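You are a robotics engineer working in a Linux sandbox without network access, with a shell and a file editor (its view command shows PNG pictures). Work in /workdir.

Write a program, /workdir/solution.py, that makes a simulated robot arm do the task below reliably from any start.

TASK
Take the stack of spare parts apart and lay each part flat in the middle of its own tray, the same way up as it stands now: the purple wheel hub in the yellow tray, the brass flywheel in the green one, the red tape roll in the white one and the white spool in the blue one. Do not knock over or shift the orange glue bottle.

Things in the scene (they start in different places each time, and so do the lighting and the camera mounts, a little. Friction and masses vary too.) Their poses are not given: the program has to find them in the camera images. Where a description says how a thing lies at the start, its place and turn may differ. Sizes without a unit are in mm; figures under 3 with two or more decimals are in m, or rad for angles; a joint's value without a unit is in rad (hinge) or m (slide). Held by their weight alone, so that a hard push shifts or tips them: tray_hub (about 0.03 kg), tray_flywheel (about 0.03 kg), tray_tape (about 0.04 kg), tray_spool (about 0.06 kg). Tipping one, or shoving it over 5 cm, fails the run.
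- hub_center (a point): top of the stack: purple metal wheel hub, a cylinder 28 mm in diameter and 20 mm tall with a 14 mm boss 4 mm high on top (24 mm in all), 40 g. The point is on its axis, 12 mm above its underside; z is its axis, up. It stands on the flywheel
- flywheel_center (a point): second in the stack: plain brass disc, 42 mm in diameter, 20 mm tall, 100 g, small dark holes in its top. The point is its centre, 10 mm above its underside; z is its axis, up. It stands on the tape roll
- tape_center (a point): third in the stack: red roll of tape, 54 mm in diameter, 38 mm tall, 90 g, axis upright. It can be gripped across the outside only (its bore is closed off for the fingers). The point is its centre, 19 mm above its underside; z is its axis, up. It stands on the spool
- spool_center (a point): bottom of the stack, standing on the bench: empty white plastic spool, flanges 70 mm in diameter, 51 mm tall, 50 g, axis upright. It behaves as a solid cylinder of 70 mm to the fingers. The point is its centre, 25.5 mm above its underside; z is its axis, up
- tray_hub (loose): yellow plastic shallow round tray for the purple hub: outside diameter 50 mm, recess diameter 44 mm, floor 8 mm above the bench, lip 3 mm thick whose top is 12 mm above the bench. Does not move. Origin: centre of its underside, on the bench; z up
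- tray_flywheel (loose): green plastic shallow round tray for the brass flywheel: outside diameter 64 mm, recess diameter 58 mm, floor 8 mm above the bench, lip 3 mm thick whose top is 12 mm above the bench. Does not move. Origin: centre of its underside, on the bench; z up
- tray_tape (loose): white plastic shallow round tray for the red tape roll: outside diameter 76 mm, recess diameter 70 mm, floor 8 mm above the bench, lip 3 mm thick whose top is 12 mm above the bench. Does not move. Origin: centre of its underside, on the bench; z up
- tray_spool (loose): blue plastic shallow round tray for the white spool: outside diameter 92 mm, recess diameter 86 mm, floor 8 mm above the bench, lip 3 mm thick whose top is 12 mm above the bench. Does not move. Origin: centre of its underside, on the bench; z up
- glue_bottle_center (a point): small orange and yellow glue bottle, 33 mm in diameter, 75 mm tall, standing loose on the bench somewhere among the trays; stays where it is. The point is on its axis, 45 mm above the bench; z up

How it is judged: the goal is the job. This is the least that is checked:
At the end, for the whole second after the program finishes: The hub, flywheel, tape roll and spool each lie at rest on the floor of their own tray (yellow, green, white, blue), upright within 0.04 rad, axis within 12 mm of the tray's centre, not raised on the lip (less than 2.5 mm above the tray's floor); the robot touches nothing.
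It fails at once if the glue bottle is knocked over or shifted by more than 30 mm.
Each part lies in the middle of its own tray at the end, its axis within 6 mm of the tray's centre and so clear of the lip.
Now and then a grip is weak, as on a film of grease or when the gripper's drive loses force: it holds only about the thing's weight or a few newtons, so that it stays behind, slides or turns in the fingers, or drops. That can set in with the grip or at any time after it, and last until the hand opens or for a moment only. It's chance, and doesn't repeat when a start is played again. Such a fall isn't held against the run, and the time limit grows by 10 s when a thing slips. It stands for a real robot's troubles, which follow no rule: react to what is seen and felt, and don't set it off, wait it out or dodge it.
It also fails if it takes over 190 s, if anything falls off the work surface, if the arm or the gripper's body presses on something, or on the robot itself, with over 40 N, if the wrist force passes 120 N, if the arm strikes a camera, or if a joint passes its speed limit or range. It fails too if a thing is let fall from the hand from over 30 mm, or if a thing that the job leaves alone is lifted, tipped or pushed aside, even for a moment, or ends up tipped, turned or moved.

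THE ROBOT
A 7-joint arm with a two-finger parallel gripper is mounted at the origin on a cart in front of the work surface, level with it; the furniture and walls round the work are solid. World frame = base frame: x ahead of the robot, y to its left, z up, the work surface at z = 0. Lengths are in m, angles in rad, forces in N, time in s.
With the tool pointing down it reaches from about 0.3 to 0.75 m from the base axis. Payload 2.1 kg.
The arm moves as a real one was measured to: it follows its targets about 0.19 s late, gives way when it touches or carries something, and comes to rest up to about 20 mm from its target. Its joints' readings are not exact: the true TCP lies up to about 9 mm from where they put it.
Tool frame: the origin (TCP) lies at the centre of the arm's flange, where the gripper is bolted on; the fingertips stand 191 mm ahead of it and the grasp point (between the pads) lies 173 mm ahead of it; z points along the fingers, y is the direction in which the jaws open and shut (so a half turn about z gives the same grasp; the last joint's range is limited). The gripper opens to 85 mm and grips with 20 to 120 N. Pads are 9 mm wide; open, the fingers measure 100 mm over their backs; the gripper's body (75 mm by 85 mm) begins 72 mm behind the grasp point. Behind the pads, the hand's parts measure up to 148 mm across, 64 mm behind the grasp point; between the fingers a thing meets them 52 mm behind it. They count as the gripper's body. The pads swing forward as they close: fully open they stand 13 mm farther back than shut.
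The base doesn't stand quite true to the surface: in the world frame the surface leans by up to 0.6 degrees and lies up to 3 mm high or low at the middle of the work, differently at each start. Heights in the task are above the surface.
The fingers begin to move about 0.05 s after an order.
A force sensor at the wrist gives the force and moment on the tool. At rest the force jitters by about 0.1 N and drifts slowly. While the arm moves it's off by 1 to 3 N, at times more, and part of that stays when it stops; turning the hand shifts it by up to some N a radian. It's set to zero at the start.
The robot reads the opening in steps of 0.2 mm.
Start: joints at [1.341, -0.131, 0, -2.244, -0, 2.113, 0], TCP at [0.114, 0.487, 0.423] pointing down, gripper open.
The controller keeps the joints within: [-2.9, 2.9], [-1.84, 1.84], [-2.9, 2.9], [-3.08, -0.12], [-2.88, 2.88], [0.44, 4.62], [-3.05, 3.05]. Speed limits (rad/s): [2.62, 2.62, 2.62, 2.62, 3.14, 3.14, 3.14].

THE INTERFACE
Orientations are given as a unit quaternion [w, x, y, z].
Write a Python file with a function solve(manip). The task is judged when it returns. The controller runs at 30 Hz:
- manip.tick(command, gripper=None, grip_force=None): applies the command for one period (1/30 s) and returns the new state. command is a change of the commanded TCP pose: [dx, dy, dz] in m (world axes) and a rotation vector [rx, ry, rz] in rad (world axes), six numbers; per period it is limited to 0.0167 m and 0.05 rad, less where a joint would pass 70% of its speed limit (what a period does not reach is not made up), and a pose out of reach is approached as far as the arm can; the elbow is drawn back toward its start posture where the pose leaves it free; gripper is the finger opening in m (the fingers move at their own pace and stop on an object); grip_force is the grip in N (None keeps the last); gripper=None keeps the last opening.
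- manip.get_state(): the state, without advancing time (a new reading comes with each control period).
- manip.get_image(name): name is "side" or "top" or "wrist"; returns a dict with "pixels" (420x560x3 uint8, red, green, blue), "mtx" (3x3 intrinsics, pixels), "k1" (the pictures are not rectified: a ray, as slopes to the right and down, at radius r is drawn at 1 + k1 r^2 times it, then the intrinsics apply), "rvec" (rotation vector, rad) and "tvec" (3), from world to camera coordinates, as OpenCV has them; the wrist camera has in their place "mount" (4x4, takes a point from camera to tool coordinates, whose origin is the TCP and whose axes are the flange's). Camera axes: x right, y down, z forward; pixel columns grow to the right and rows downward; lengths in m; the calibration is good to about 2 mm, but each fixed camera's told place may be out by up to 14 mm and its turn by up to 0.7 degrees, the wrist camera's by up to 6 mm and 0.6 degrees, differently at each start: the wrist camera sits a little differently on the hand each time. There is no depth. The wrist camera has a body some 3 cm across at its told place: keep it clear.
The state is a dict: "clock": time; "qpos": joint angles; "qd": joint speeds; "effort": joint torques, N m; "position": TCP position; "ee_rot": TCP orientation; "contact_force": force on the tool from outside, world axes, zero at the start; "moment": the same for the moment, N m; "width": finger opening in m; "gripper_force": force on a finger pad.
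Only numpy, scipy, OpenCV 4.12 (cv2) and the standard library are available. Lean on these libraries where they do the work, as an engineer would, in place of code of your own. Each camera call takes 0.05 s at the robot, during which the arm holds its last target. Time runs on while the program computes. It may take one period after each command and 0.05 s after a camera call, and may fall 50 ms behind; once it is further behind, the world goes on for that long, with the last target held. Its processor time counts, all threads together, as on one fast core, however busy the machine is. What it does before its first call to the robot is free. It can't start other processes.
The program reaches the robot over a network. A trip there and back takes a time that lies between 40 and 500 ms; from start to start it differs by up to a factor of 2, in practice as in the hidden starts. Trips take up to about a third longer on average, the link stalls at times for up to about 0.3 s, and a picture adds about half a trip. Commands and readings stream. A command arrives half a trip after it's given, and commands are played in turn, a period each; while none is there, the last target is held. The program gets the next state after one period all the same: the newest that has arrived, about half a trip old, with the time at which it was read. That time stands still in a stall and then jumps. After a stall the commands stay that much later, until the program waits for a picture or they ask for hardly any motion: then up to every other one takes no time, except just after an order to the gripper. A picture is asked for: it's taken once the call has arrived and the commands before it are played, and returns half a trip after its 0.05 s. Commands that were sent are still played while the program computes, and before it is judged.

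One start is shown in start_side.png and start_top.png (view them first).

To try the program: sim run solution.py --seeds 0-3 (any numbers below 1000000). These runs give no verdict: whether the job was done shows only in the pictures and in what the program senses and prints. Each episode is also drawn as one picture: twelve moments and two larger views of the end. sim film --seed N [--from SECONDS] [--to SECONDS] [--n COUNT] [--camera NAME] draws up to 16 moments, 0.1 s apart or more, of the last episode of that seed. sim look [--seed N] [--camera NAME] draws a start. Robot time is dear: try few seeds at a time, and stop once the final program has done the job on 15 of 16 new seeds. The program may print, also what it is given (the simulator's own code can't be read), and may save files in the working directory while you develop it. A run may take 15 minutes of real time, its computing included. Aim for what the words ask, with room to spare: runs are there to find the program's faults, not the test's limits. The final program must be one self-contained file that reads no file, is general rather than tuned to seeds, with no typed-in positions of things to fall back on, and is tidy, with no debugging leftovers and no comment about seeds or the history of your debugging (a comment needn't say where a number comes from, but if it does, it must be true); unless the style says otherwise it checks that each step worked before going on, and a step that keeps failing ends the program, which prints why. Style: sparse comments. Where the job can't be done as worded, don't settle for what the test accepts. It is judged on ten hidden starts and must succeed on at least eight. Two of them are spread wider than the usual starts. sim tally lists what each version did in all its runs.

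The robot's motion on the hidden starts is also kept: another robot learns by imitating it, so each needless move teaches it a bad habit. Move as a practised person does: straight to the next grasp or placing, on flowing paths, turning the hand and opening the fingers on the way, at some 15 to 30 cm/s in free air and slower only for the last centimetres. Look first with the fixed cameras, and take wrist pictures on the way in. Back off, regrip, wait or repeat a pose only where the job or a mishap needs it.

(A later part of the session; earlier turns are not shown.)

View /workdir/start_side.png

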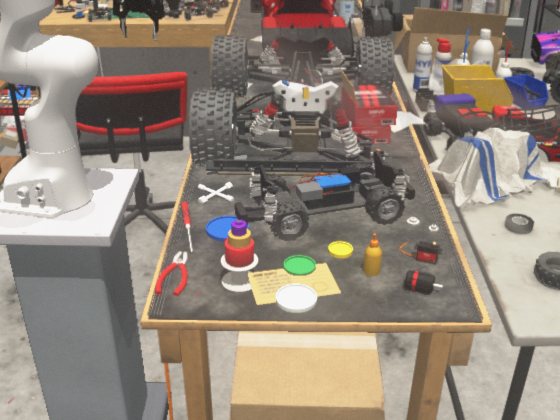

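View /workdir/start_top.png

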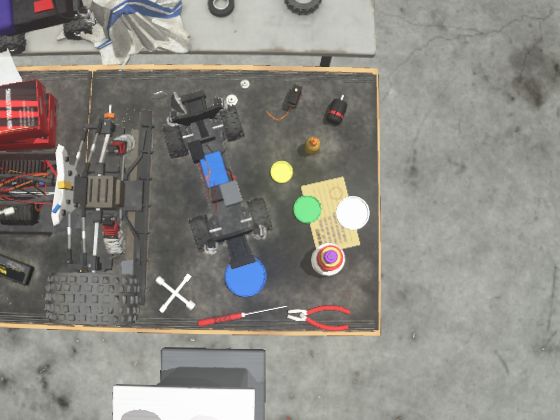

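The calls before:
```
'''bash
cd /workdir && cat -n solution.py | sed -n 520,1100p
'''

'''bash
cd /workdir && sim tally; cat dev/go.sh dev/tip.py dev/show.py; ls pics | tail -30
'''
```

```text
   520	    level = np.sqrt((x - ox) ** 2 + (y - oy) ** 2) - radius - pieces[:, 3:].astype(np.float32)
   521	    return level, (offsets[..., 2] - flat(matrices[:, :, 2])[:, None] * pieces[:, 3])[..., None]
   522	
   523	
   524	def yaws_at(point):
   525	    return np.arctan2(point[1], point[0]) + np.linspace(-1.9, 1.9, 39)
   526	
   527	
   528	def choose(point, rots, neighbours, pieces, obstacles, penalty=0.0):
   529	    """The rotation that leaves room round the hand, keeps the jaws level and is close to the neighbouring yaws.
   530	
   531	    Returns it with the part of its cost that isn't wrist motion, which is infinite if out of reach.
   532	    """
   533	    obstacles = obstacles[flat(obstacles[:, :2] - point[:2]) < 0.16 + 0.3 * flat(rots.apply(UP)).max()]
   534	    level, underside = gaps(point, rots, pieces, obstacles)
   535	    room = np.maximum(level, point[2] + underside - obstacles[:, 2] + 0.015 * (obstacles[:, 2] < point[2])).min(1)
   536	    squeeze = np.clip(1 - room / 0.022, 0, 2.2) ** 2
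   537	    risk = sum(weight * squeeze[:, obstacles[:, 4] == weight].max(1, initial=0) for weight in (1, 2, 4)) + penalty
   538	    yaws = yaw_of(rots)
   539	    turns = np.abs(yaws[:, None] - neighbours)
   540	    effort = (0.08 * turns + 0.05 * turns ** 2).sum(1) + 0.07 * np.abs(yaws - np.arctan2(point[1], point[0]))
   541	    order = np.argsort(risk + effort)
   542	    for k in order:
   543	        if flat(rots[k].apply(UP)) < 0.1 or reachable(point, rots[k]):
   544	            return rots[k], risk[k]
   545	    return rots[order[0]], np.inf
   546	
   547	
   548	def plan_arch(start, goal, rots, pieces, obstacles):
   549	    """The lowest arch, upright at both ends, that clears the obstacles; and the share of the turn along it."""
   550	    share = bezier(0, 0, 0, 1, 1, 1)
   551	    path = start + share[:, None] * (goal - start)
   552	    near = 0.15 + 0.3 * max(flat(rot.apply(UP)) for rot in rots)
   553	    obstacles = obstacles[flat(obstacles[:, None, :2] - path[::4, :2]).min(1) < near]
   554	    level, underside = gaps(path, turning(*rots, share), pieces, obstacles)
   555	    at_ends = np.minimum(level[0], level[-1])
   556	    margin = np.minimum(0.017 + 0.0045 * obstacles[:, 4], at_ends - 0.003)
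   557	    margin[(at_ends < 0) & (obstacles[:, 4] < 4)] = -np.inf
   558	    needed = np.where(level < margin, obstacles[:, 2] - underside + 0.02, 0).max((1, 2), initial=0)
   559	    rises = np.arange(0.012, 0.22, 0.01)
   560	    first, last = (h.ravel() for h in np.meshgrid(start[2] + rises, goal[2] + rises))
   561	    heights = bezier(np.full_like(first, start[2]), first, first, last, last, np.full_like(last, goal[2]))
   562	    lengths = np.hypot(np.diff(heights, axis=0), (np.diff(share) * flat(goal - start))[:, None]).sum(0)
   563	    path[:, 2] = heights[:, np.argmin(lengths + 20 * (needed[:, None] - heights).clip(0).max(0))]
   564	    return path, share
   565	
   566	
   567	# The arm
   568	
   569	class Lead:
   570	    """How far the command must lead a wanted flange pose to overcome friction, damping and sag."""
   571	
   572	    def __init__(self, q):
   573	        self.q = q.copy()
   574	        self.sliding = np.zeros(7)
   575	        self.elbow_lead = 0.0
   576	        self.lead = np.zeros(6)
   577	
   578	    def __call__(self, pos, rot, weight):
   579	        rot_now, pos_now, jac = kinematics(self.q)
   580	        free = np.linalg.svd(jac)[2][-1]
   581	        free *= np.sign(free[2])
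   582	        stiffness = np.diag(JOINT_STIFFNESS) + jac.T * TOOL_STIFFNESS @ jac
   583	        damping = np.diag(JOINT_DAMPING) + jac.T * TOOL_DAMPING @ jac
   584	        # The elbow's lead is the controller's own doing: find the swing of the elbow that goes with it.
   585	        self.elbow_lead -= free @ (ELBOW_PULL * (self.q + self.elbow_lead * free))
   586	        swings = 0.05 * np.linspace(-1, 1, 81) ** 3
   587	        error = np.r_[pos - pos_now, (rot * rot_now.inv()).as_rotvec()]
   588	        steps = np.linalg.pinv(jac, 1e-2) @ error + swings[:, None] * free
   589	        sliding = np.clip(self.sliding + steps / 0.0005, -1, 1)
   590	        torques = FRICTION * sliding + SAG + weight * jac[2] + steps @ (damping - SERVO_LAG * stiffness) / DT
   591	        leads = np.linalg.solve(stiffness, torques.T).T
   592	        k = np.argmin(np.abs(leads @ free + swings * (1 + SERVO_LAG / DT) - self.elbow_lead))
   593	        self.q, self.sliding, self.elbow_lead = self.q + steps[k], sliding[k], self.elbow_lead - swings[k]
   594	        self.lead += 0.5 * (jac @ leads[k] - self.lead)
   595	        return pos + self.lead[:3], Rotation.from_rotvec(self.lead[3:]) * rot
   596	
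   597	
   598	Shot = namedtuple("Shot", "view rot point blur")
   599	
   600	
   601	class Arm:
   602	    """Steers the point between the shut fingertips, and trims out the arm's sag and friction."""
   603	
   604	    def __init__(self, manip):
   605	        self.manip = manip
   606	        self.state = manip.get_state()
   607	        self.rot, self.goal = self.pose()
   608	        self.sent, self.sent_rot = self.state["position"].copy(), self.rot
   609	        self.lead = Lead(self.state["qpos"])
   610	        self.trim = np.zeros(3)
   611	        self.goals = deque([self.goal] * 30, 30)
   612	        self.forces = deque([self.state["contact_force"][2]] * 12, 12)
   613	        self.speed = 0.0
   614	        self.waits = []
   615	        self.opening = FULL_OPENING
   616	        self.held, self.held_width = None, 0.0
   617	        self.mount = None
   618	
   619	    def pose(self):
   620	        rot = Rotation.from_quat(self.state["ee_rot"], scalar_first=True)
   621	        return rot, self.state["position"] + rot.apply(POINT)
   622	
   623	    def trip(self):
   624	        """Round trip of the link, from how long the pictures took."""
   625	        return max(0.04, (np.median(self.waits) - 0.05) / 1.5)
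   626	
   627	    def delay(self):
   628	        """Time from a command until its effect shows in the readings."""
   629	        return SERVO_LAG + DEAD_TIME - DT + self.trip()
   630	
   631	    def step(self, goal, rot, trimming=True):
   632	        pos, led = self.lead(goal + self.trim - rot.apply(POINT), rot, WEIGHTS.get(self.held, 0))
   633	        move, turn = pos - self.sent, (led * self.sent_rot.inv()).as_rotvec()
   634	        move *= min(1, 0.016 / (np.linalg.norm(move) + 1e-12))
   635	        turn *= min(1, 0.049 / (np.linalg.norm(turn) + 1e-12))
   636	        clock = self.state["clock"]
   637	        self.state = self.manip.tick(np.r_[move, turn], gripper=self.opening, grip_force=GRIP_FORCE)
   638	        self.sent, self.sent_rot = self.sent + move, Rotation.from_rotvec(turn) * self.sent_rot
   639	        self.goal, self.rot = goal, rot
   640	        self.goals.append(goal)
   641	        self.forces.append(self.state["contact_force"][2])
   642	        if trimming and self.state["clock"] > clock:
   643	            delay = self.delay()
   644	            back = min(28, round(delay / DT))
   645	            error = self.goals[-1 - back] - self.pose()[1]
   646	            velocity = (self.goals[-back] - self.goals[-2 - back]) / (2 * DT)
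   647	            error -= velocity * (error @ velocity) / (velocity @ velocity + 0.04 ** 2)
   648	            error /= 1 + (np.linalg.norm(velocity) / 0.06) ** 2
   649	            self.trim = np.clip(self.trim + 0.2 / delay * DT * error.clip(-0.008, 0.008), -0.025, 0.025)
   650	
   651	    def hold(self, ticks, trimming=False):
   652	        self.speed = 0.0
   653	        for _ in range(ticks):
   654	            self.step(self.goal, self.rot, trimming)
   655	
   656	    def settled_width(self, moved_below):
   657	        """Hold still until the fingers have come to rest below a width."""
   658	        widths = {}
   659	        for _ in range(75):
   660	            self.hold(1)
   661	            widths[self.state["clock"]] = self.state["width"]
   662	            last = list(widths.values())[-3:]
   663	            if len(last) == 3 and last[0] < moved_below and np.ptp(last) < 0.0005:
   664	                break
   665	        return self.state["width"]
   666	
   667	    def weak(self):
   668	        return self.state["gripper_force"] < 0.4 * GRIP_FORCE
   669	
   670	    def close(self, part):
   671	        """Shut the fingers on a part; a grip that feels weak is taken afresh."""
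   672	        for _ in range(3):
   673	            self.opening = 0.0
   674	            width = self.settled_width(2 * SHAPES[part].radius + 0.011)
   675	            if not -0.006 < width - 2 * SHAPES[part].radius < 0.004:
   676	                raise Mishap(f"the fingers closed to {width * 1000:.0f} mm on the {part}")
   677	            if not self.weak():
   678	                self.held, self.held_width = part, width
   679	                return
   680	            print(f"The grip on the {part} is weak.")
   681	            self.let_loose()
   682	        raise Mishap(f"the grip on the {part} stays weak")
   683	
   684	    def let_loose(self):
   685	        self.held, self.opening = None, min(FULL_OPENING, self.state["width"] + 0.022)
   686	        self.hold(round(self.delay() / DT) + 2)
   687	
   688	    def release(self, tips_low):
   689	        """Let go. Fingertips that would catch inside the tray's lip are raised before they open wide."""
   690	        part, self.held = self.held, None
   691	        diameter = 2 * SHAPES[part].radius
   692	        self.opening, ordered = opening_for(part), self.state["clock"]
   693	        while not tips_low and self.state["width"] < diameter + 0.008:
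   694	            self.hold(1)
   695	            tips_low = self.state["clock"] > ordered + self.trip() + 0.7
   696	        if tips_low:
   697	            self.opening = diameter + 0.002
   698	            self.hold(6)
   699	            self.nudge(self.goal + UP * 0.008, self.rot)
   700	            self.hold(5)
   701	            self.opening = opening_for(part)
   702	            self.hold(5)
   703	
   704	    def nudge(self, goal, rot, stop=None, limit=PASSING):
   705	        return self.follow(np.linspace(self.goal, goal, 20), rot, np.linspace(0, 1, 20), limit=limit, stop=stop)
   706	
   707	    def resting_force(self):
   708	        return np.median(self.forces)
   709	
   710	    def force(self):
   711	        """Upward force on the tool, less single spikes."""
   712	        return min(self.forces[-1], self.forces[-2])
   713	
   714	    def yield_to_touch(self, gap):
   715	        """Take the command back up to where the hand has stopped, plus a gap."""
   716	        self.speed = 0.0
   717	        self.step(np.r_[self.goal[:2], max(self.goal[2], self.pose()[1][2] + gap)], self.rot, trimming=False)
   718	
   719	    def check_grip(self):
   720	        if self.held and self.state["width"] < self.held_width - 0.004:
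   721	            slip = Slip(self.held, self.pose()[1])
   722	            self.brake()
   723	            self.yield_to_touch(0.0)
   724	            self.held_width = self.settled_width(FULL_OPENING)
   725	            if self.held_width < 0.006:
   726	                self.held = None
   727	            raise slip
   728	
   729	    def follow(self, path, rot, share, end_speed=0.0, limit=CRUISE, opening=None, stop=None):
   730	        """Run along a path while turning to rot; returns True if stop() ended it early."""
   731	        keep = np.r_[True, np.linalg.norm(np.diff(path, axis=0), axis=1) > 1e-7]
   732	        limit, path, share = np.broadcast_to(limit, len(path))[keep], path[keep], share[keep]
   733	        if len(path) < 3:
   734	            return False
   735	        angle = max((rot * self.rot.inv()).magnitude(), abs(yaw_of(rot) - yaw_of(self.rot)))
   736	        lengths = np.linalg.norm(np.diff(path, axis=0), axis=1)
   737	        along = np.r_[0, np.cumsum(lengths)]
   738	        bend = np.linalg.norm(np.gradient(np.gradient(path, along, axis=0), along, axis=0), axis=1)
   739	        spin = np.abs(np.gradient(share, along)) * angle
   740	        speed = np.minimum.reduce([limit, np.sqrt(1.2 / (bend + 1e-9)).clip(0.06), TURN_RATE / (spin + 1e-9)])
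   741	        speed[0], speed[-1] = min(speed[0], self.speed), min(speed[-1], end_speed)
   742	        speed = np.sqrt(speed ** 2 + 2 * ACCELERATION * np.abs(along[:, None] - along)).min(1)
   743	        times = np.r_[0, np.cumsum(2 * lengths / (speed[1:] + speed[:-1]))]
   744	        ticks = np.linspace(0, times[-1], int(np.ceil(times[-1] / DT)) + 1)[1:]
   745	        done = CubicHermiteSpline(times, along, speed)(ticks)
   746	        *xyz, shares, speeds = (np.interp(done, along, column) for column in (*path.T, share, speed))
   747	        rots = turning(self.rot, rot, shares)
   748	        for k, point in enumerate(np.transpose(xyz)):
   749	            if opening is not None and shares[k] > 0.3:
   750	                self.opening = opening
   751	            self.speed = speeds[k]
   752	            self.step(point, rots[k])
   753	            self.check_grip()
   754	            if stop and stop():
   755	                return True
   756	        return False
   757	
   758	    def brake(self):
   759	        move = self.goals[-1] - self.goals[-2]
   760	        for share in np.linspace(1, 0, 7)[1:]:
   761	            self.step(self.goal + share * move, self.rot)
   762	        self.speed = 0.0
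   763	
   764	    def picture(self, camera):
   765	        before = self.state
   766	        image = self.manip.get_image(camera)
   767	        self.state = self.manip.get_state()
   768	        self.waits.append(self.state["clock"] - before["clock"])
   769	        self.goals.extend([self.goal] * round(self.waits[-1] / DT))
   770	        return image
   771	
   772	    def calibrate(self):
   773	        """Correct the wrist camera's told mount by where it shows the finger pads."""
   774	        image, pivot = self.picture("wrist"), np.array([0, 0, 0.175])
   775	        rot, pos = Rotation.from_matrix(image["mount"][:3, :3]), image["mount"][:3, 3]
   776	        fit = View(image, rot, pos).fit(pads(self.state["width"]), "black", 25, 0.004, 0.005, 0.1, pivot=pivot)
   777	        if fit.support < 0.4:
   778	            raise Failure("the wrist camera does not show the finger pads")
   779	        self.mount = fit.turn.inv() * rot, fit.turn.inv().apply(pos - pivot - fit.shift) + pivot
   780	
   781	    def shoot(self):
   782	        """A wrist picture, with the hand's pose at the moment it was taken."""
   783	        a = self.state
   784	        image = self.picture("wrist")
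   785	        b = self.state
   786	        end = max(b["clock"], a["clock"] + DT)
   787	        joints = CubicHermiteSpline([a["clock"], end], [a["qpos"], b["qpos"]], [a["qd"], b["qd"]])
   788	        when = max(a["clock"], end - self.trip() / 2 - 0.05)
   789	        doubt = 0.015 + 0.5 * abs(self.waits[-1] - np.median(self.waits))
< truncated lines 271-341 >
...neighbours, hand_pieces(opening_for(part)), self.scene.obstacles(part), penalty)
   861	
   862	    def grasp_rotation(self, part, back, *yaw_before):
   863	        """Rotation that has the back of the hand toward back and the jaws across the part, with its risk."""
   864	        axis, seat = self.scene.axes[part], self.scene[TRAY_OF[part]] + UP * (TRAY_FLOOR + grip_depth(part))
   865	        after, _ = self.choose(part, seat, pointing_down(yaws_at(seat)), yaw_before)
   866	        point = self.grasp_point(part, swing(UP, back) * pointing_down(0))
   867	        rots = swing(UP, back) * pointing_down(yaws_at(point))
   868	        askew = 40 * (pointing_down(yaws_at(point)).apply([0, 1, 0]) @ axis) ** 2
   869	        return self.choose(part, point, rots, [*yaw_before, yaw_of(after)], askew)
   870	
   871	    def come_in(self, part):
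   872	        """Swing over the bench at the start's height, survey it in passing and curve down to the stack."""
   873	        arm = self.arm
   874	        start, (rot, _) = arm.goal, self.grasp_rotation(part, UP)
   875	        over = np.r_[self.scene[part][:2], start[2] + 0.01]
   876	        bend = (start + over) / 2 + UP * 0.04
   877	        bend[:2] *= max(1, 0.45 / flat(bend))
   878	        survey = over - 0.06 * unit(over - bend)
   879	        arm.follow(bezier(start, bend, survey), rot, bezier(0, 0, 1, 1), 0.15, opening=opening_for(part))
   880	        self.scene.observe(arm.shoot(), PARTS[:3])
   881	        entry = self.above(part) + UP * RUN_IN
   882	        corner = np.r_[entry[:2], arm.goal[2] - 0.01]
   883	        self.run_in(bezier(arm.goal, corner, (corner + entry) / 2, entry), rot, bezier(0, 1))
   884	
   885	    def run_in(self, path, rot, share, **options):
   886	        """Follow a path and carry on straight down, so that the next picture is a steady one."""
   887	        straight = np.linspace(path[-1], path[-1] - UP * RUN_IN, 11)[1:]
   888	        limit = np.r_[np.full(len(path), CRUISE), np.linspace(0.15, PASSING, 10)]
   889	        return self.arm.follow(np.vstack([path, straight]), rot, np.r_[share, np.ones(10)], PASSING, limit, **options)
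   890	
   891	    def travel(self, hover, rot, rise, opening=None, stop=None):
   892	        """Lift straight by rise, then arch over to hover."""
   893	        arm = self.arm
   894	        start = arm.goal + UP * rise
   895	        pieces = hand_pieces(opening or arm.held_width)
   896	        if arm.held:
   897	            pieces = np.vstack([pieces, np.r_[self.grip[0], SHAPES[arm.held].radius]])
   898	        path, share = plan_arch(start, hover + UP * RUN_IN, (arm.rot, rot), pieces, self.scene.obstacles(arm.held))
   899	        lift = np.linspace(arm.goal, start, 8, endpoint=False)
   900	        return self.run_in(np.vstack([lift, path]), rot, np.r_[np.zeros(8), share], opening=opening, stop=stop)
   901	
   902	    def descend(self, goal, rot, touch=7.0):
   903	        """Line up early on the way down, and slow for the last centimetres; returns True if stopped by a touch."""
   904	        arm, u = self.arm, np.linspace(0, 1, 40)
   905	        share = smoothstep(u / 0.6)
   906	        path = arm.goal + np.c_[share, share, u] * (goal - arm.goal)
   907	        limit = np.interp(path[:, 2] - goal[2], [0.003, 0.025], [0.035, 0.10])
   908	        rest = arm.resting_force()
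   909	        if not arm.follow(path, rot, share, 0.02, limit,
   910	                          stop=lambda: arm.force() - rest > (touch if arm.pose()[1][2] < goal[2] + 0.025 else 7)):
   911	            return False
   912	        arm.yield_to_touch(-0.002)
   913	        return True
   914	
   915	    def give_way(self, what):
   916	        self.blocked.append((self.arm.goal, yaw_of(self.arm.rot)))
   917	        self.arm.yield_to_touch(0.005)
   918	        raise Mishap(f"the hand met something on the way to the {what}")
   919	
   920	    def rise_to_clear(self):
   921	        """How far the fingers must rise to be clear of any part between them."""
   922	        point = self.arm.goal
   923	        return max([0.005] + [self.above(part)[2] - HOVER - point[2] for part in PARTS
   924	                              if flat(self.middle(part) - point) < 0.03])
   925	
   926	    def approach(self, part, rot):
   927	        self.travel(self.above(part), rot, self.rise_to_clear(), opening_for(part))
   928	
   929	    def locate(self, part):
   930	        """Take a fresh look at the part below the hand, and at what it stands on."""
   931	        scene = self.scene
   932	        below = [name for name in NAMES if name != "spool" and flat(scene[name] - scene[part]) < 0.02]
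   933	        if part not in scene.observe(self.arm.shoot(), [part, *below]):
   934	            raise Mishap(f"the {part} is not where it was")
   935	
   936	    def pick(self, part):
   937	        """From above the part, go down and grip it."""
   938	        arm, scene = self.arm, self.scene
   939	        goal = self.grasp_point(part, arm.rot)
   940	        if self.descend(goal, arm.rot):
   941	            self.give_way(part)
   942	        arm.hold(4)
   943	        for _ in range(30):
   944	            if (np.abs(arm.rot.inv().apply(arm.pose()[1] - goal)) < [0.0025, 0.0045, 0.008]).all():
   945	                break
   946	            arm.hold(1, trimming=True)
   947	        if np.linalg.norm(arm.pose()[1] - goal) > 0.01:
   948	            self.give_way(part)
   949	        arm.close(part)
   950	        rot, point = arm.pose()
   951	        self.grip = rot.inv().apply(scene[part] - point) * [1, 0, 1], unit(rot.inv().apply(scene.axes[part]) * [1, 0, 1])
   952	        for other in PARTS[PARTS.index(part) + 1:]:
   953	            scene.loosen(other, [0.002, 0.002, 0])
   954	
   955	    def see_held(self, shot, part):
   956	        """Measure how the part sits in the fingers; returns its pieces."""
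   957	        base, axis = shot.point + shot.rot.apply(self.grip[0]), shot.rot.apply(self.grip[1])
   958	        pose = fit_pose(shot.view, part, base, axis, 0, 0.002, 0.1 if flat(self.grip[1]) > 0.05 else 1e-5)
   959	        if pose.support < 0.7:
   960	            jaws, ahead = shot.rot.apply([[0, 1, 0], [0, 0, 1]])
   961	            guesses = []
   962	            for slide in np.arange(0, TOPS[part] - GRIP_HEIGHT[part], 0.009):
   963	                for pitch in (0, -0.3, 0.3, -0.6, 0.6):
   964	                    turn = Rotation.from_rotvec(jaws * pitch)
   965	                    moved = shot.point + turn.apply(base + ahead * slide - shot.point)
   966	                    guesses.append(fit_pose(shot.view, part, moved, turn.apply(axis), 8, 0.005, 0.15))
   967	            best = max(guesses, key=lambda guess: guess.support)
   968	            if best.support > pose.support + 0.1:
   969	                pose = best
   970	                print(f"The {part} has moved in the fingers.")
   971	        if pose.support > 0.4:
   972	            self.grip = shot.rot.inv().apply(pose.base - shot.point), shot.rot.inv().apply(pose.axis)
   973	        return bodies(part, pose.base, pose.axis)
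   974	
   975	    def carry(self, part):
   976	        """Take the held part to just above its tray. If the grip weakens at lift-off, set it back and regrip."""
   977	        arm = self.arm
   978	        start, start_rot, floor = arm.goal, arm.rot, self.scene[TRAY_OF[part]] + UP * TRAY_FLOOR
   979	        rots = pointing_down(yaws_at(floor)) * swing(self.grip[1], -UP)
   980	        rot, risk = self.choose(part, floor + UP * flat(self.grip[0][::-1]), rots, [yaw_of(arm.rot)])
   981	        if risk == np.inf:
   982	            raise Failure(f"the tray is out of reach the way the {part} is held")
   983	        at_rest = flat(start - self.middle(part)) < 0.015
   984	
   985	        def weak():
   986	            return at_rest and flat(arm.goal - start) < 0.008 and arm.weak()
   987	
   988	        hover = floor - rot.apply(self.grip[0]) + UP * (HOVER + 0.006)
   989	        if self.travel(hover, rot, TOPS[part] - GRIP_HEIGHT[part], stop=weak):
   990	            arm.nudge(start, start_rot)
   991	            arm.hold(round(arm.delay() / DT))
   992	            arm.check_grip()
   993	            arm.let_loose()
   994	            arm.close(part)
   995	            raise Mishap(f"the grip on the {part} went weak and was taken afresh")
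   996	
   997	    def sight(self, part, depth):
   998	        """From one picture, where the steered point must go to stand the held part in the middle of its tray."""
   999	        arm, tray = self.arm, TRAY_OF[part]
  1000	        shot = arm.shoot()
  1001	        arm.check_grip()
  1002	        self.scene.observe(shot, [tray], part, self.see_held(shot, part), depth)
  1003	        axis = arm.rot.apply(self.grip[1])
  1004	        rot = swing(axis, UP) * arm.rot if lean(axis) > 0.08 else arm.rot
  1005	        return self.scene[tray] + UP * TRAY_FLOOR - rot.apply(self.grip[0]), rot
  1006	
  1007	    def place(self, part):
  1008	        """Set the held part down in its tray, and let go once it is seen to be centred and felt to stand."""
  1009	        arm, scene, tray = self.arm, self.scene, TRAY_OF[part]
  1010	        goal, rot = self.sight(part, depth=True)
  1011	        rest = arm.resting_force()
  1012	        touched = self.descend(goal - UP * 0.003, rot, 3.5)
  1013	        for _ in range(4):
  1014	            arm.hold(4)
  1015	            goal, rot = self.sight(part, depth=False)
  1016	            point = arm.pose()[1]
  1017	            if touched and point[2] > goal[2] + 0.01:
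  1018	                self.give_way(tray)
  1019	            elif flat(point - goal) > WELL_CENTRED or (rot * arm.rot.inv()).magnitude() > 0.01:
  1020	                aim = np.r_[(arm.goal + goal - point)[:2], goal[2] - 0.003]
  1021	                arm.nudge(np.r_[arm.goal[:2], max(point[2], goal[2]) + 0.007], arm.rot)
  1022	                touched = self.descend(aim, rot, 3.5)
  1023	            elif touched or arm.force() > rest + 1.5 or point[2] < goal[2] + 0.002:
  1024	                break
  1025	            else:
  1026	                touched = self.descend(np.r_[arm.goal[:2], min(arm.goal[2], goal[2]) - 0.003], rot, 3.5)
  1027	        else:
  1028	            raise Mishap(f"the {part} won't settle in the middle of its tray")
  1029	        rot, point = arm.pose()
  1030	        base = point + rot.apply(self.grip[0])
  1031	        scene.put(part, base, [0.001, 0.001, 0.0005], tray)
  1032	        arm.goal = np.r_[arm.goal[:2], point[2]]
  1033	        tips = point + rot.apply(UP) * (tip_reach(arm.held_width) - POINT[2])
  1034	        arm.release(tips_low=tips[2] - 0.0045 * flat(rot.apply(UP)) < base[2] + 0.006)
  1035	        print(f"The {part} stands {flat(base - scene[tray]) * 1000:.1f} mm from the middle of its tray.")
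  1036	
  1037	    def poses_at(self, view, part, pixel, floor):
  1038	        """Fits of a part at a pixel: standing, lying, and leaning if there is something to lean on."""
  1039	        def fitted(axis, sigma_z, sigma_turn):
  1040	            middle = view.onto_plane(pixel, floor + extent(part, axis))[0]
  1041	            return fit_pose(view, part, middle - axis * SHAPES[part].height / 2, axis, 10, [0.01, 0.01, sigma_z],
  1042	                            sigma_turn)
  1043	
  1044	        poses = [fitted(UP, 0.002, 1e-5)]
  1045	        if poses[0].support > 0.85:
  1046	            return poses
  1047	        levels = ring(0 * UP, UP, 1.0)[::4]
  1048	        poses += [fitted(level, 0.002, [1e-5, 1e-5, 0.3]) for level in levels]
  1049	        others = self.scene.obstacles(part)[:len(NAMES) - 1]
  1050	        if (flat(others[:, :2] - poses[0].base[:2]) - others[:, 3]).min() < SHAPES[part].radius:
  1051	            leaning = [fitted(unit(UP + 0.4 * level), 0.006, 0.2) for level in levels[::2]]
  1052	            poses += [pose._replace(support=pose.support - 0.08) for pose in leaning if lean(pose.axis) < LYING]
  1053	        return poses
  1054	
  1055	    def spot(self, view, part):
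  1056	        """The best pose for a stray part in a picture, standing, leaning or lying; None if it isn't seen."""
  1057	        scene, height = self.scene, SHAPES[part].height
  1058	        alike = [scene[name] for name in LOOK_ALIKES.get(part, ())]
  1059	        floors = {scene.bench()} | {scene[other][2] + TOPS[other] for other in PARTS[PARTS.index(part) + 1:][:1]}
  1060	        poses = []
  1061	        for floor in floors:
  1062	            for middle in view.candidates(part, floor + height / 2, count=2):
  1063	                if any(flat(middle - other) < 0.02 for other in alike) or flat(middle - scene.first_mean).min() > 0.2:
  1064	                    continue
  1065	                poses += self.poses_at(view, part, view.project(middle[None]), scene.floor_under(middle, part))
  1066	        best = max(poses, key=lambda pose: pose.support, default=None)
  1067	        return best if best and best.support > 0.55 else None
  1068	
  1069	    def find(self, part, where):
  1070	        """Open the hand, rise, and look for a part that went astray."""
  1071	        arm, scene = self.arm, self.scene
  1072	        arm.opening = opening_for(part)
  1073	        arm.hold(5)
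  1074	        struck = [name for name in NAMES if flat(scene[name] - where) < 0.12]
  1075	        for name in struck:
  1076	            scene.loosen(name, [0.006, 0.006, 0])
  1077	        low, high = scene.first_mean.min(0) - 0.1, scene.first_mean.max(0) + 0.1
  1078	        yaw = yaw_of(arm.rot)
  1079	        for _ in range(4):
  1080	            over = np.clip(where, low, high)
  1081	            tallest = max([0.08] + [self.above(name)[2] - HOVER for name in PARTS if flat(scene[name] - over) < 0.09])
  1082	            self.travel(np.r_[over[:2], tallest + 0.035], pointing_down(yaw), self.rise_to_clear(), opening_for(part))
  1083	            shot = arm.shoot()
  1084	            scene.observe(shot, [name for name in struck if name != "spool"], part)
  1085	            pose = self.spot(shot.view, part)
  1086	            if not pose:
  1087	                for camera in ("top", "side"):
  1088	                    pose = pose or self.spot(View.fixed(arm.picture(camera)), part)
  1089	                where = pose.base if pose else (where + scene.first_mean.mean(0)) / 2
  1090	            elif part == "flywheel" and not end_on(shot.view, pose):
  1091	                # Only its end faces tell which is the top: stand back along its axis.
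  1092	                yaw = np.arctan(pose.axis[1] / pose.axis[0])
  1093	                where = pose.base - about_z(yaw).apply([0.07, 0, 0])
  1094	            else:
  1095	                return self.record(part, pose, shot.view)
  1096	        raise Failure(f"the {part} can't be made out")
  1097	
  1098	    def record(self, part, pose, view):
  1099	        """Decide which end of a found part is its top, and enter it in the scene."""
  1100	        if part in MARKED:
```

```text
version 1, dev/probe0.py: 1 runs, on seeds 2; peak wrist force 0 N, highest fall 0 mm, largest shift of a thing to be left alone 0 mm
version 2, dev/probe1.py: 1 runs, on seeds 2; peak wrist force 10 N, highest fall 0 mm, largest shift of a thing to be left alone 0 mm
version 3, dev/probe0.py: 12 runs, on seeds 15-26; peak wrist force 0 N, highest fall 0 mm, largest shift of a thing to be left alone 0 mm
version 4, dev/run.py: 1 runs, on seeds 0; peak wrist force 10 N, highest fall 0 mm, largest shift of a thing to be left alone 0 mm
version 5, dev/run.py: 3 runs, on seeds 0-2; peak wrist force 29 N, highest fall 8 mm, largest shift of a thing to be left alone 0 mm
version 6, dev/run.py: 3 runs, on seeds 0-2; peak wrist force 12 N, highest fall 0 mm, largest shift of a thing to be left alone 0 mm
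version 7, dev/run.py: 6 runs, on seeds 3-8; peak wrist force 12 N, highest fall 0 mm, largest shift of a thing to be left alone 0 mm
version 8, dev/run.py: 3 runs, on seeds 9-11; peak wrist force 13 N, highest fall 70 mm, largest shift of a thing to be left alone 0 mm
version 9, dev/run.py: 4 runs, on seeds 9,11-13; peak wrist force 13 N, highest fall 61 mm, largest shift of a thing to be left alone 0 mm
version 10, dev/run.py: 3 runs, on seeds 9,11-12; peak wrist force 36 N, highest fall 100 mm, largest shift of a thing to be left alone 0 mm
version 11, dev/run.py: 2 runs, on seeds 14-15; peak wrist force 31 N, highest fall 43 mm, largest shift of a thing to be left alone 0 mm
The program as it stands hasn't run.
cd /workdir; cat solution.py dev/rec.py $2 > dev/run.py; sim run dev/run.py --seeds $1 | grep -v 'printed:'

# ---- lay parts on their side
_done=set(); _oc=Job.carry
def _carry(self, part):
    if part in _done or part not in TIP: return _oc(self, part)
    _done.add(part); arm=self.arm; sc=self.scene; obs=sc.obstacles(part); best=None
    spots=np.mgrid[.45:.66:.02,-.36:-.18:.02].reshape(2,-1).T; room=(flat(spots[:,None]-obs[:,:2])-obs[:,3]).min(1)
    for xy in spots[np.argsort(-room)[:15]]:
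        p=np.r_[xy,sc.bench()+.05]; r,k=self.choose(part,p,pointing_down(yaws_at(p))*Rotation.from_rotvec([0,-1.15,0]),[yaw_of(arm.rot)])
        if best is None or k<best[0]: best=k,p,r
    k,p,r=best; print('  [tip]',part,p.round(3),round(float(k),2))
    self.travel(p,r,.02); arm.hold(12); arm.opening=.085; arm.held=None; arm.hold(15); self.heading=-r.apply(UP)
    arm.nudge(arm.goal+UP*.08,r,limit=.2)
    raise Slip(part,p)
Job.carry=_carry
import pickle,sys,numpy as np,cv2
sys.path.insert(0,'.')
from solution import *
from plot import plot
np.set_printoptions(precision=1,suppress=True,linewidth=170)
L=pickle.load(open(f'data/r_{sys.argv[1]}.pkl','rb'))
T=L['ticks'];S=[k[5] for k in T];t=np.array([s['clock'] for s in S])
R=Rotation.from_quat([s['ee_rot'] for s in S],scalar_first=True);P=np.array([s['position'] for s in S])+R.apply(POINT)
G=np.array([k[0] for k in T]);w=np.median([p[3]['clock']-p[2]['clock'] for p in L['pics']]);d=.21+(w-.05)/1.5;print('wait',w)
Gd=np.stack([np.interp(t-d,t,G[:,k]) for k in range(3)],1)
m=(t>=float(sys.argv[2]))&(t<=float(sys.argv[3])) if len(sys.argv)>3 else t>0
plot(t[m],[(a,b[m]) for a,b in [('point',P),('speed',np.linalg.norm(np.gradient(P,axis=0),axis=1)/np.maximum(np.gradient(t),1/30)),('err',((P-Gd)*1e3).clip(-12,12)),('trim',np.array([k[1] for k in T])*1e3),('tilt',R.apply(UP)[:,:2]*1e3),('F',np.array([s['contact_force'] for s in S]).clip(-12,12)),('w',np.array([[s['width']*1e3,s['gripper_force'],k[4]*1e3] for s,k in zip(S,T)]))]],H=220)
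tiles=[]
for i,(n,im,a,b,_) in enumerate(L['pics']):
    if i<3: continue
    I=cv2.resize(im['pixels'][...,::-1],None,fx=1.5,fy=1.5)
    for j,rv,tv,pieces,col,ar,kw,f in L['fits']:
        if j!=i: continue
        r=Rotation.from_rotvec(rv).inv();v=View(im,r,-r.apply(tv));pv=kw.get('pivot',np.vstack(pieces).mean(0))
        for body in pieces:
            for p in v.project(v.outline(f[1].apply(body-pv)+pv+f[0],60)[0]): cv2.circle(I,tuple(((p+.5)*1.5).astype(int)),1,(0,255,0) if f[3]>.28 else (0,0,255),-1)
    cv2.putText(I,f"{i} t={b['clock']:.1f}",(200,160),0,.7,(0,255,255),2);tiles.append(I[130:600,180:660] if n=='wrist' else cv2.resize(I,(480,470)))
while len(tiles)%4: tiles.append(tiles[0]*0)
cv2.imwrite('m2.png',np.vstack([np.hstack(tiles[i:i+4]) for i in range(0,len(tiles),4)]))
for n in NAMES:
    print(n)
    for j,b,a,f,pt,blur in L['obs']:
        if n in f: k=NAMES.index(n);print('  ',j,'meas',(b[k]+f[n][0])*1e3,'sd',np.sqrt(np.diag(f[n][2]))*1e3,'est',a[k]*1e3,round(f[n][3],2),'blur',blur*1e3)
look_31.png
look_32.png
look_33.png
look_34.png
look_35.png
look_36.png
look_37.png
look_38.png
look_39.png
look_4.png
look_40.png
look_41.png
look_42.png
look_43.png
look_44.png
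look_45.png
look_46.png
look_47.png
look_48.png
look_49.png
look_5.png
look_50.png
look_51.png
look_52.png
look_53.png
look_54.png
look_6.png
look_7.png
look_8.png
look_9.png
```

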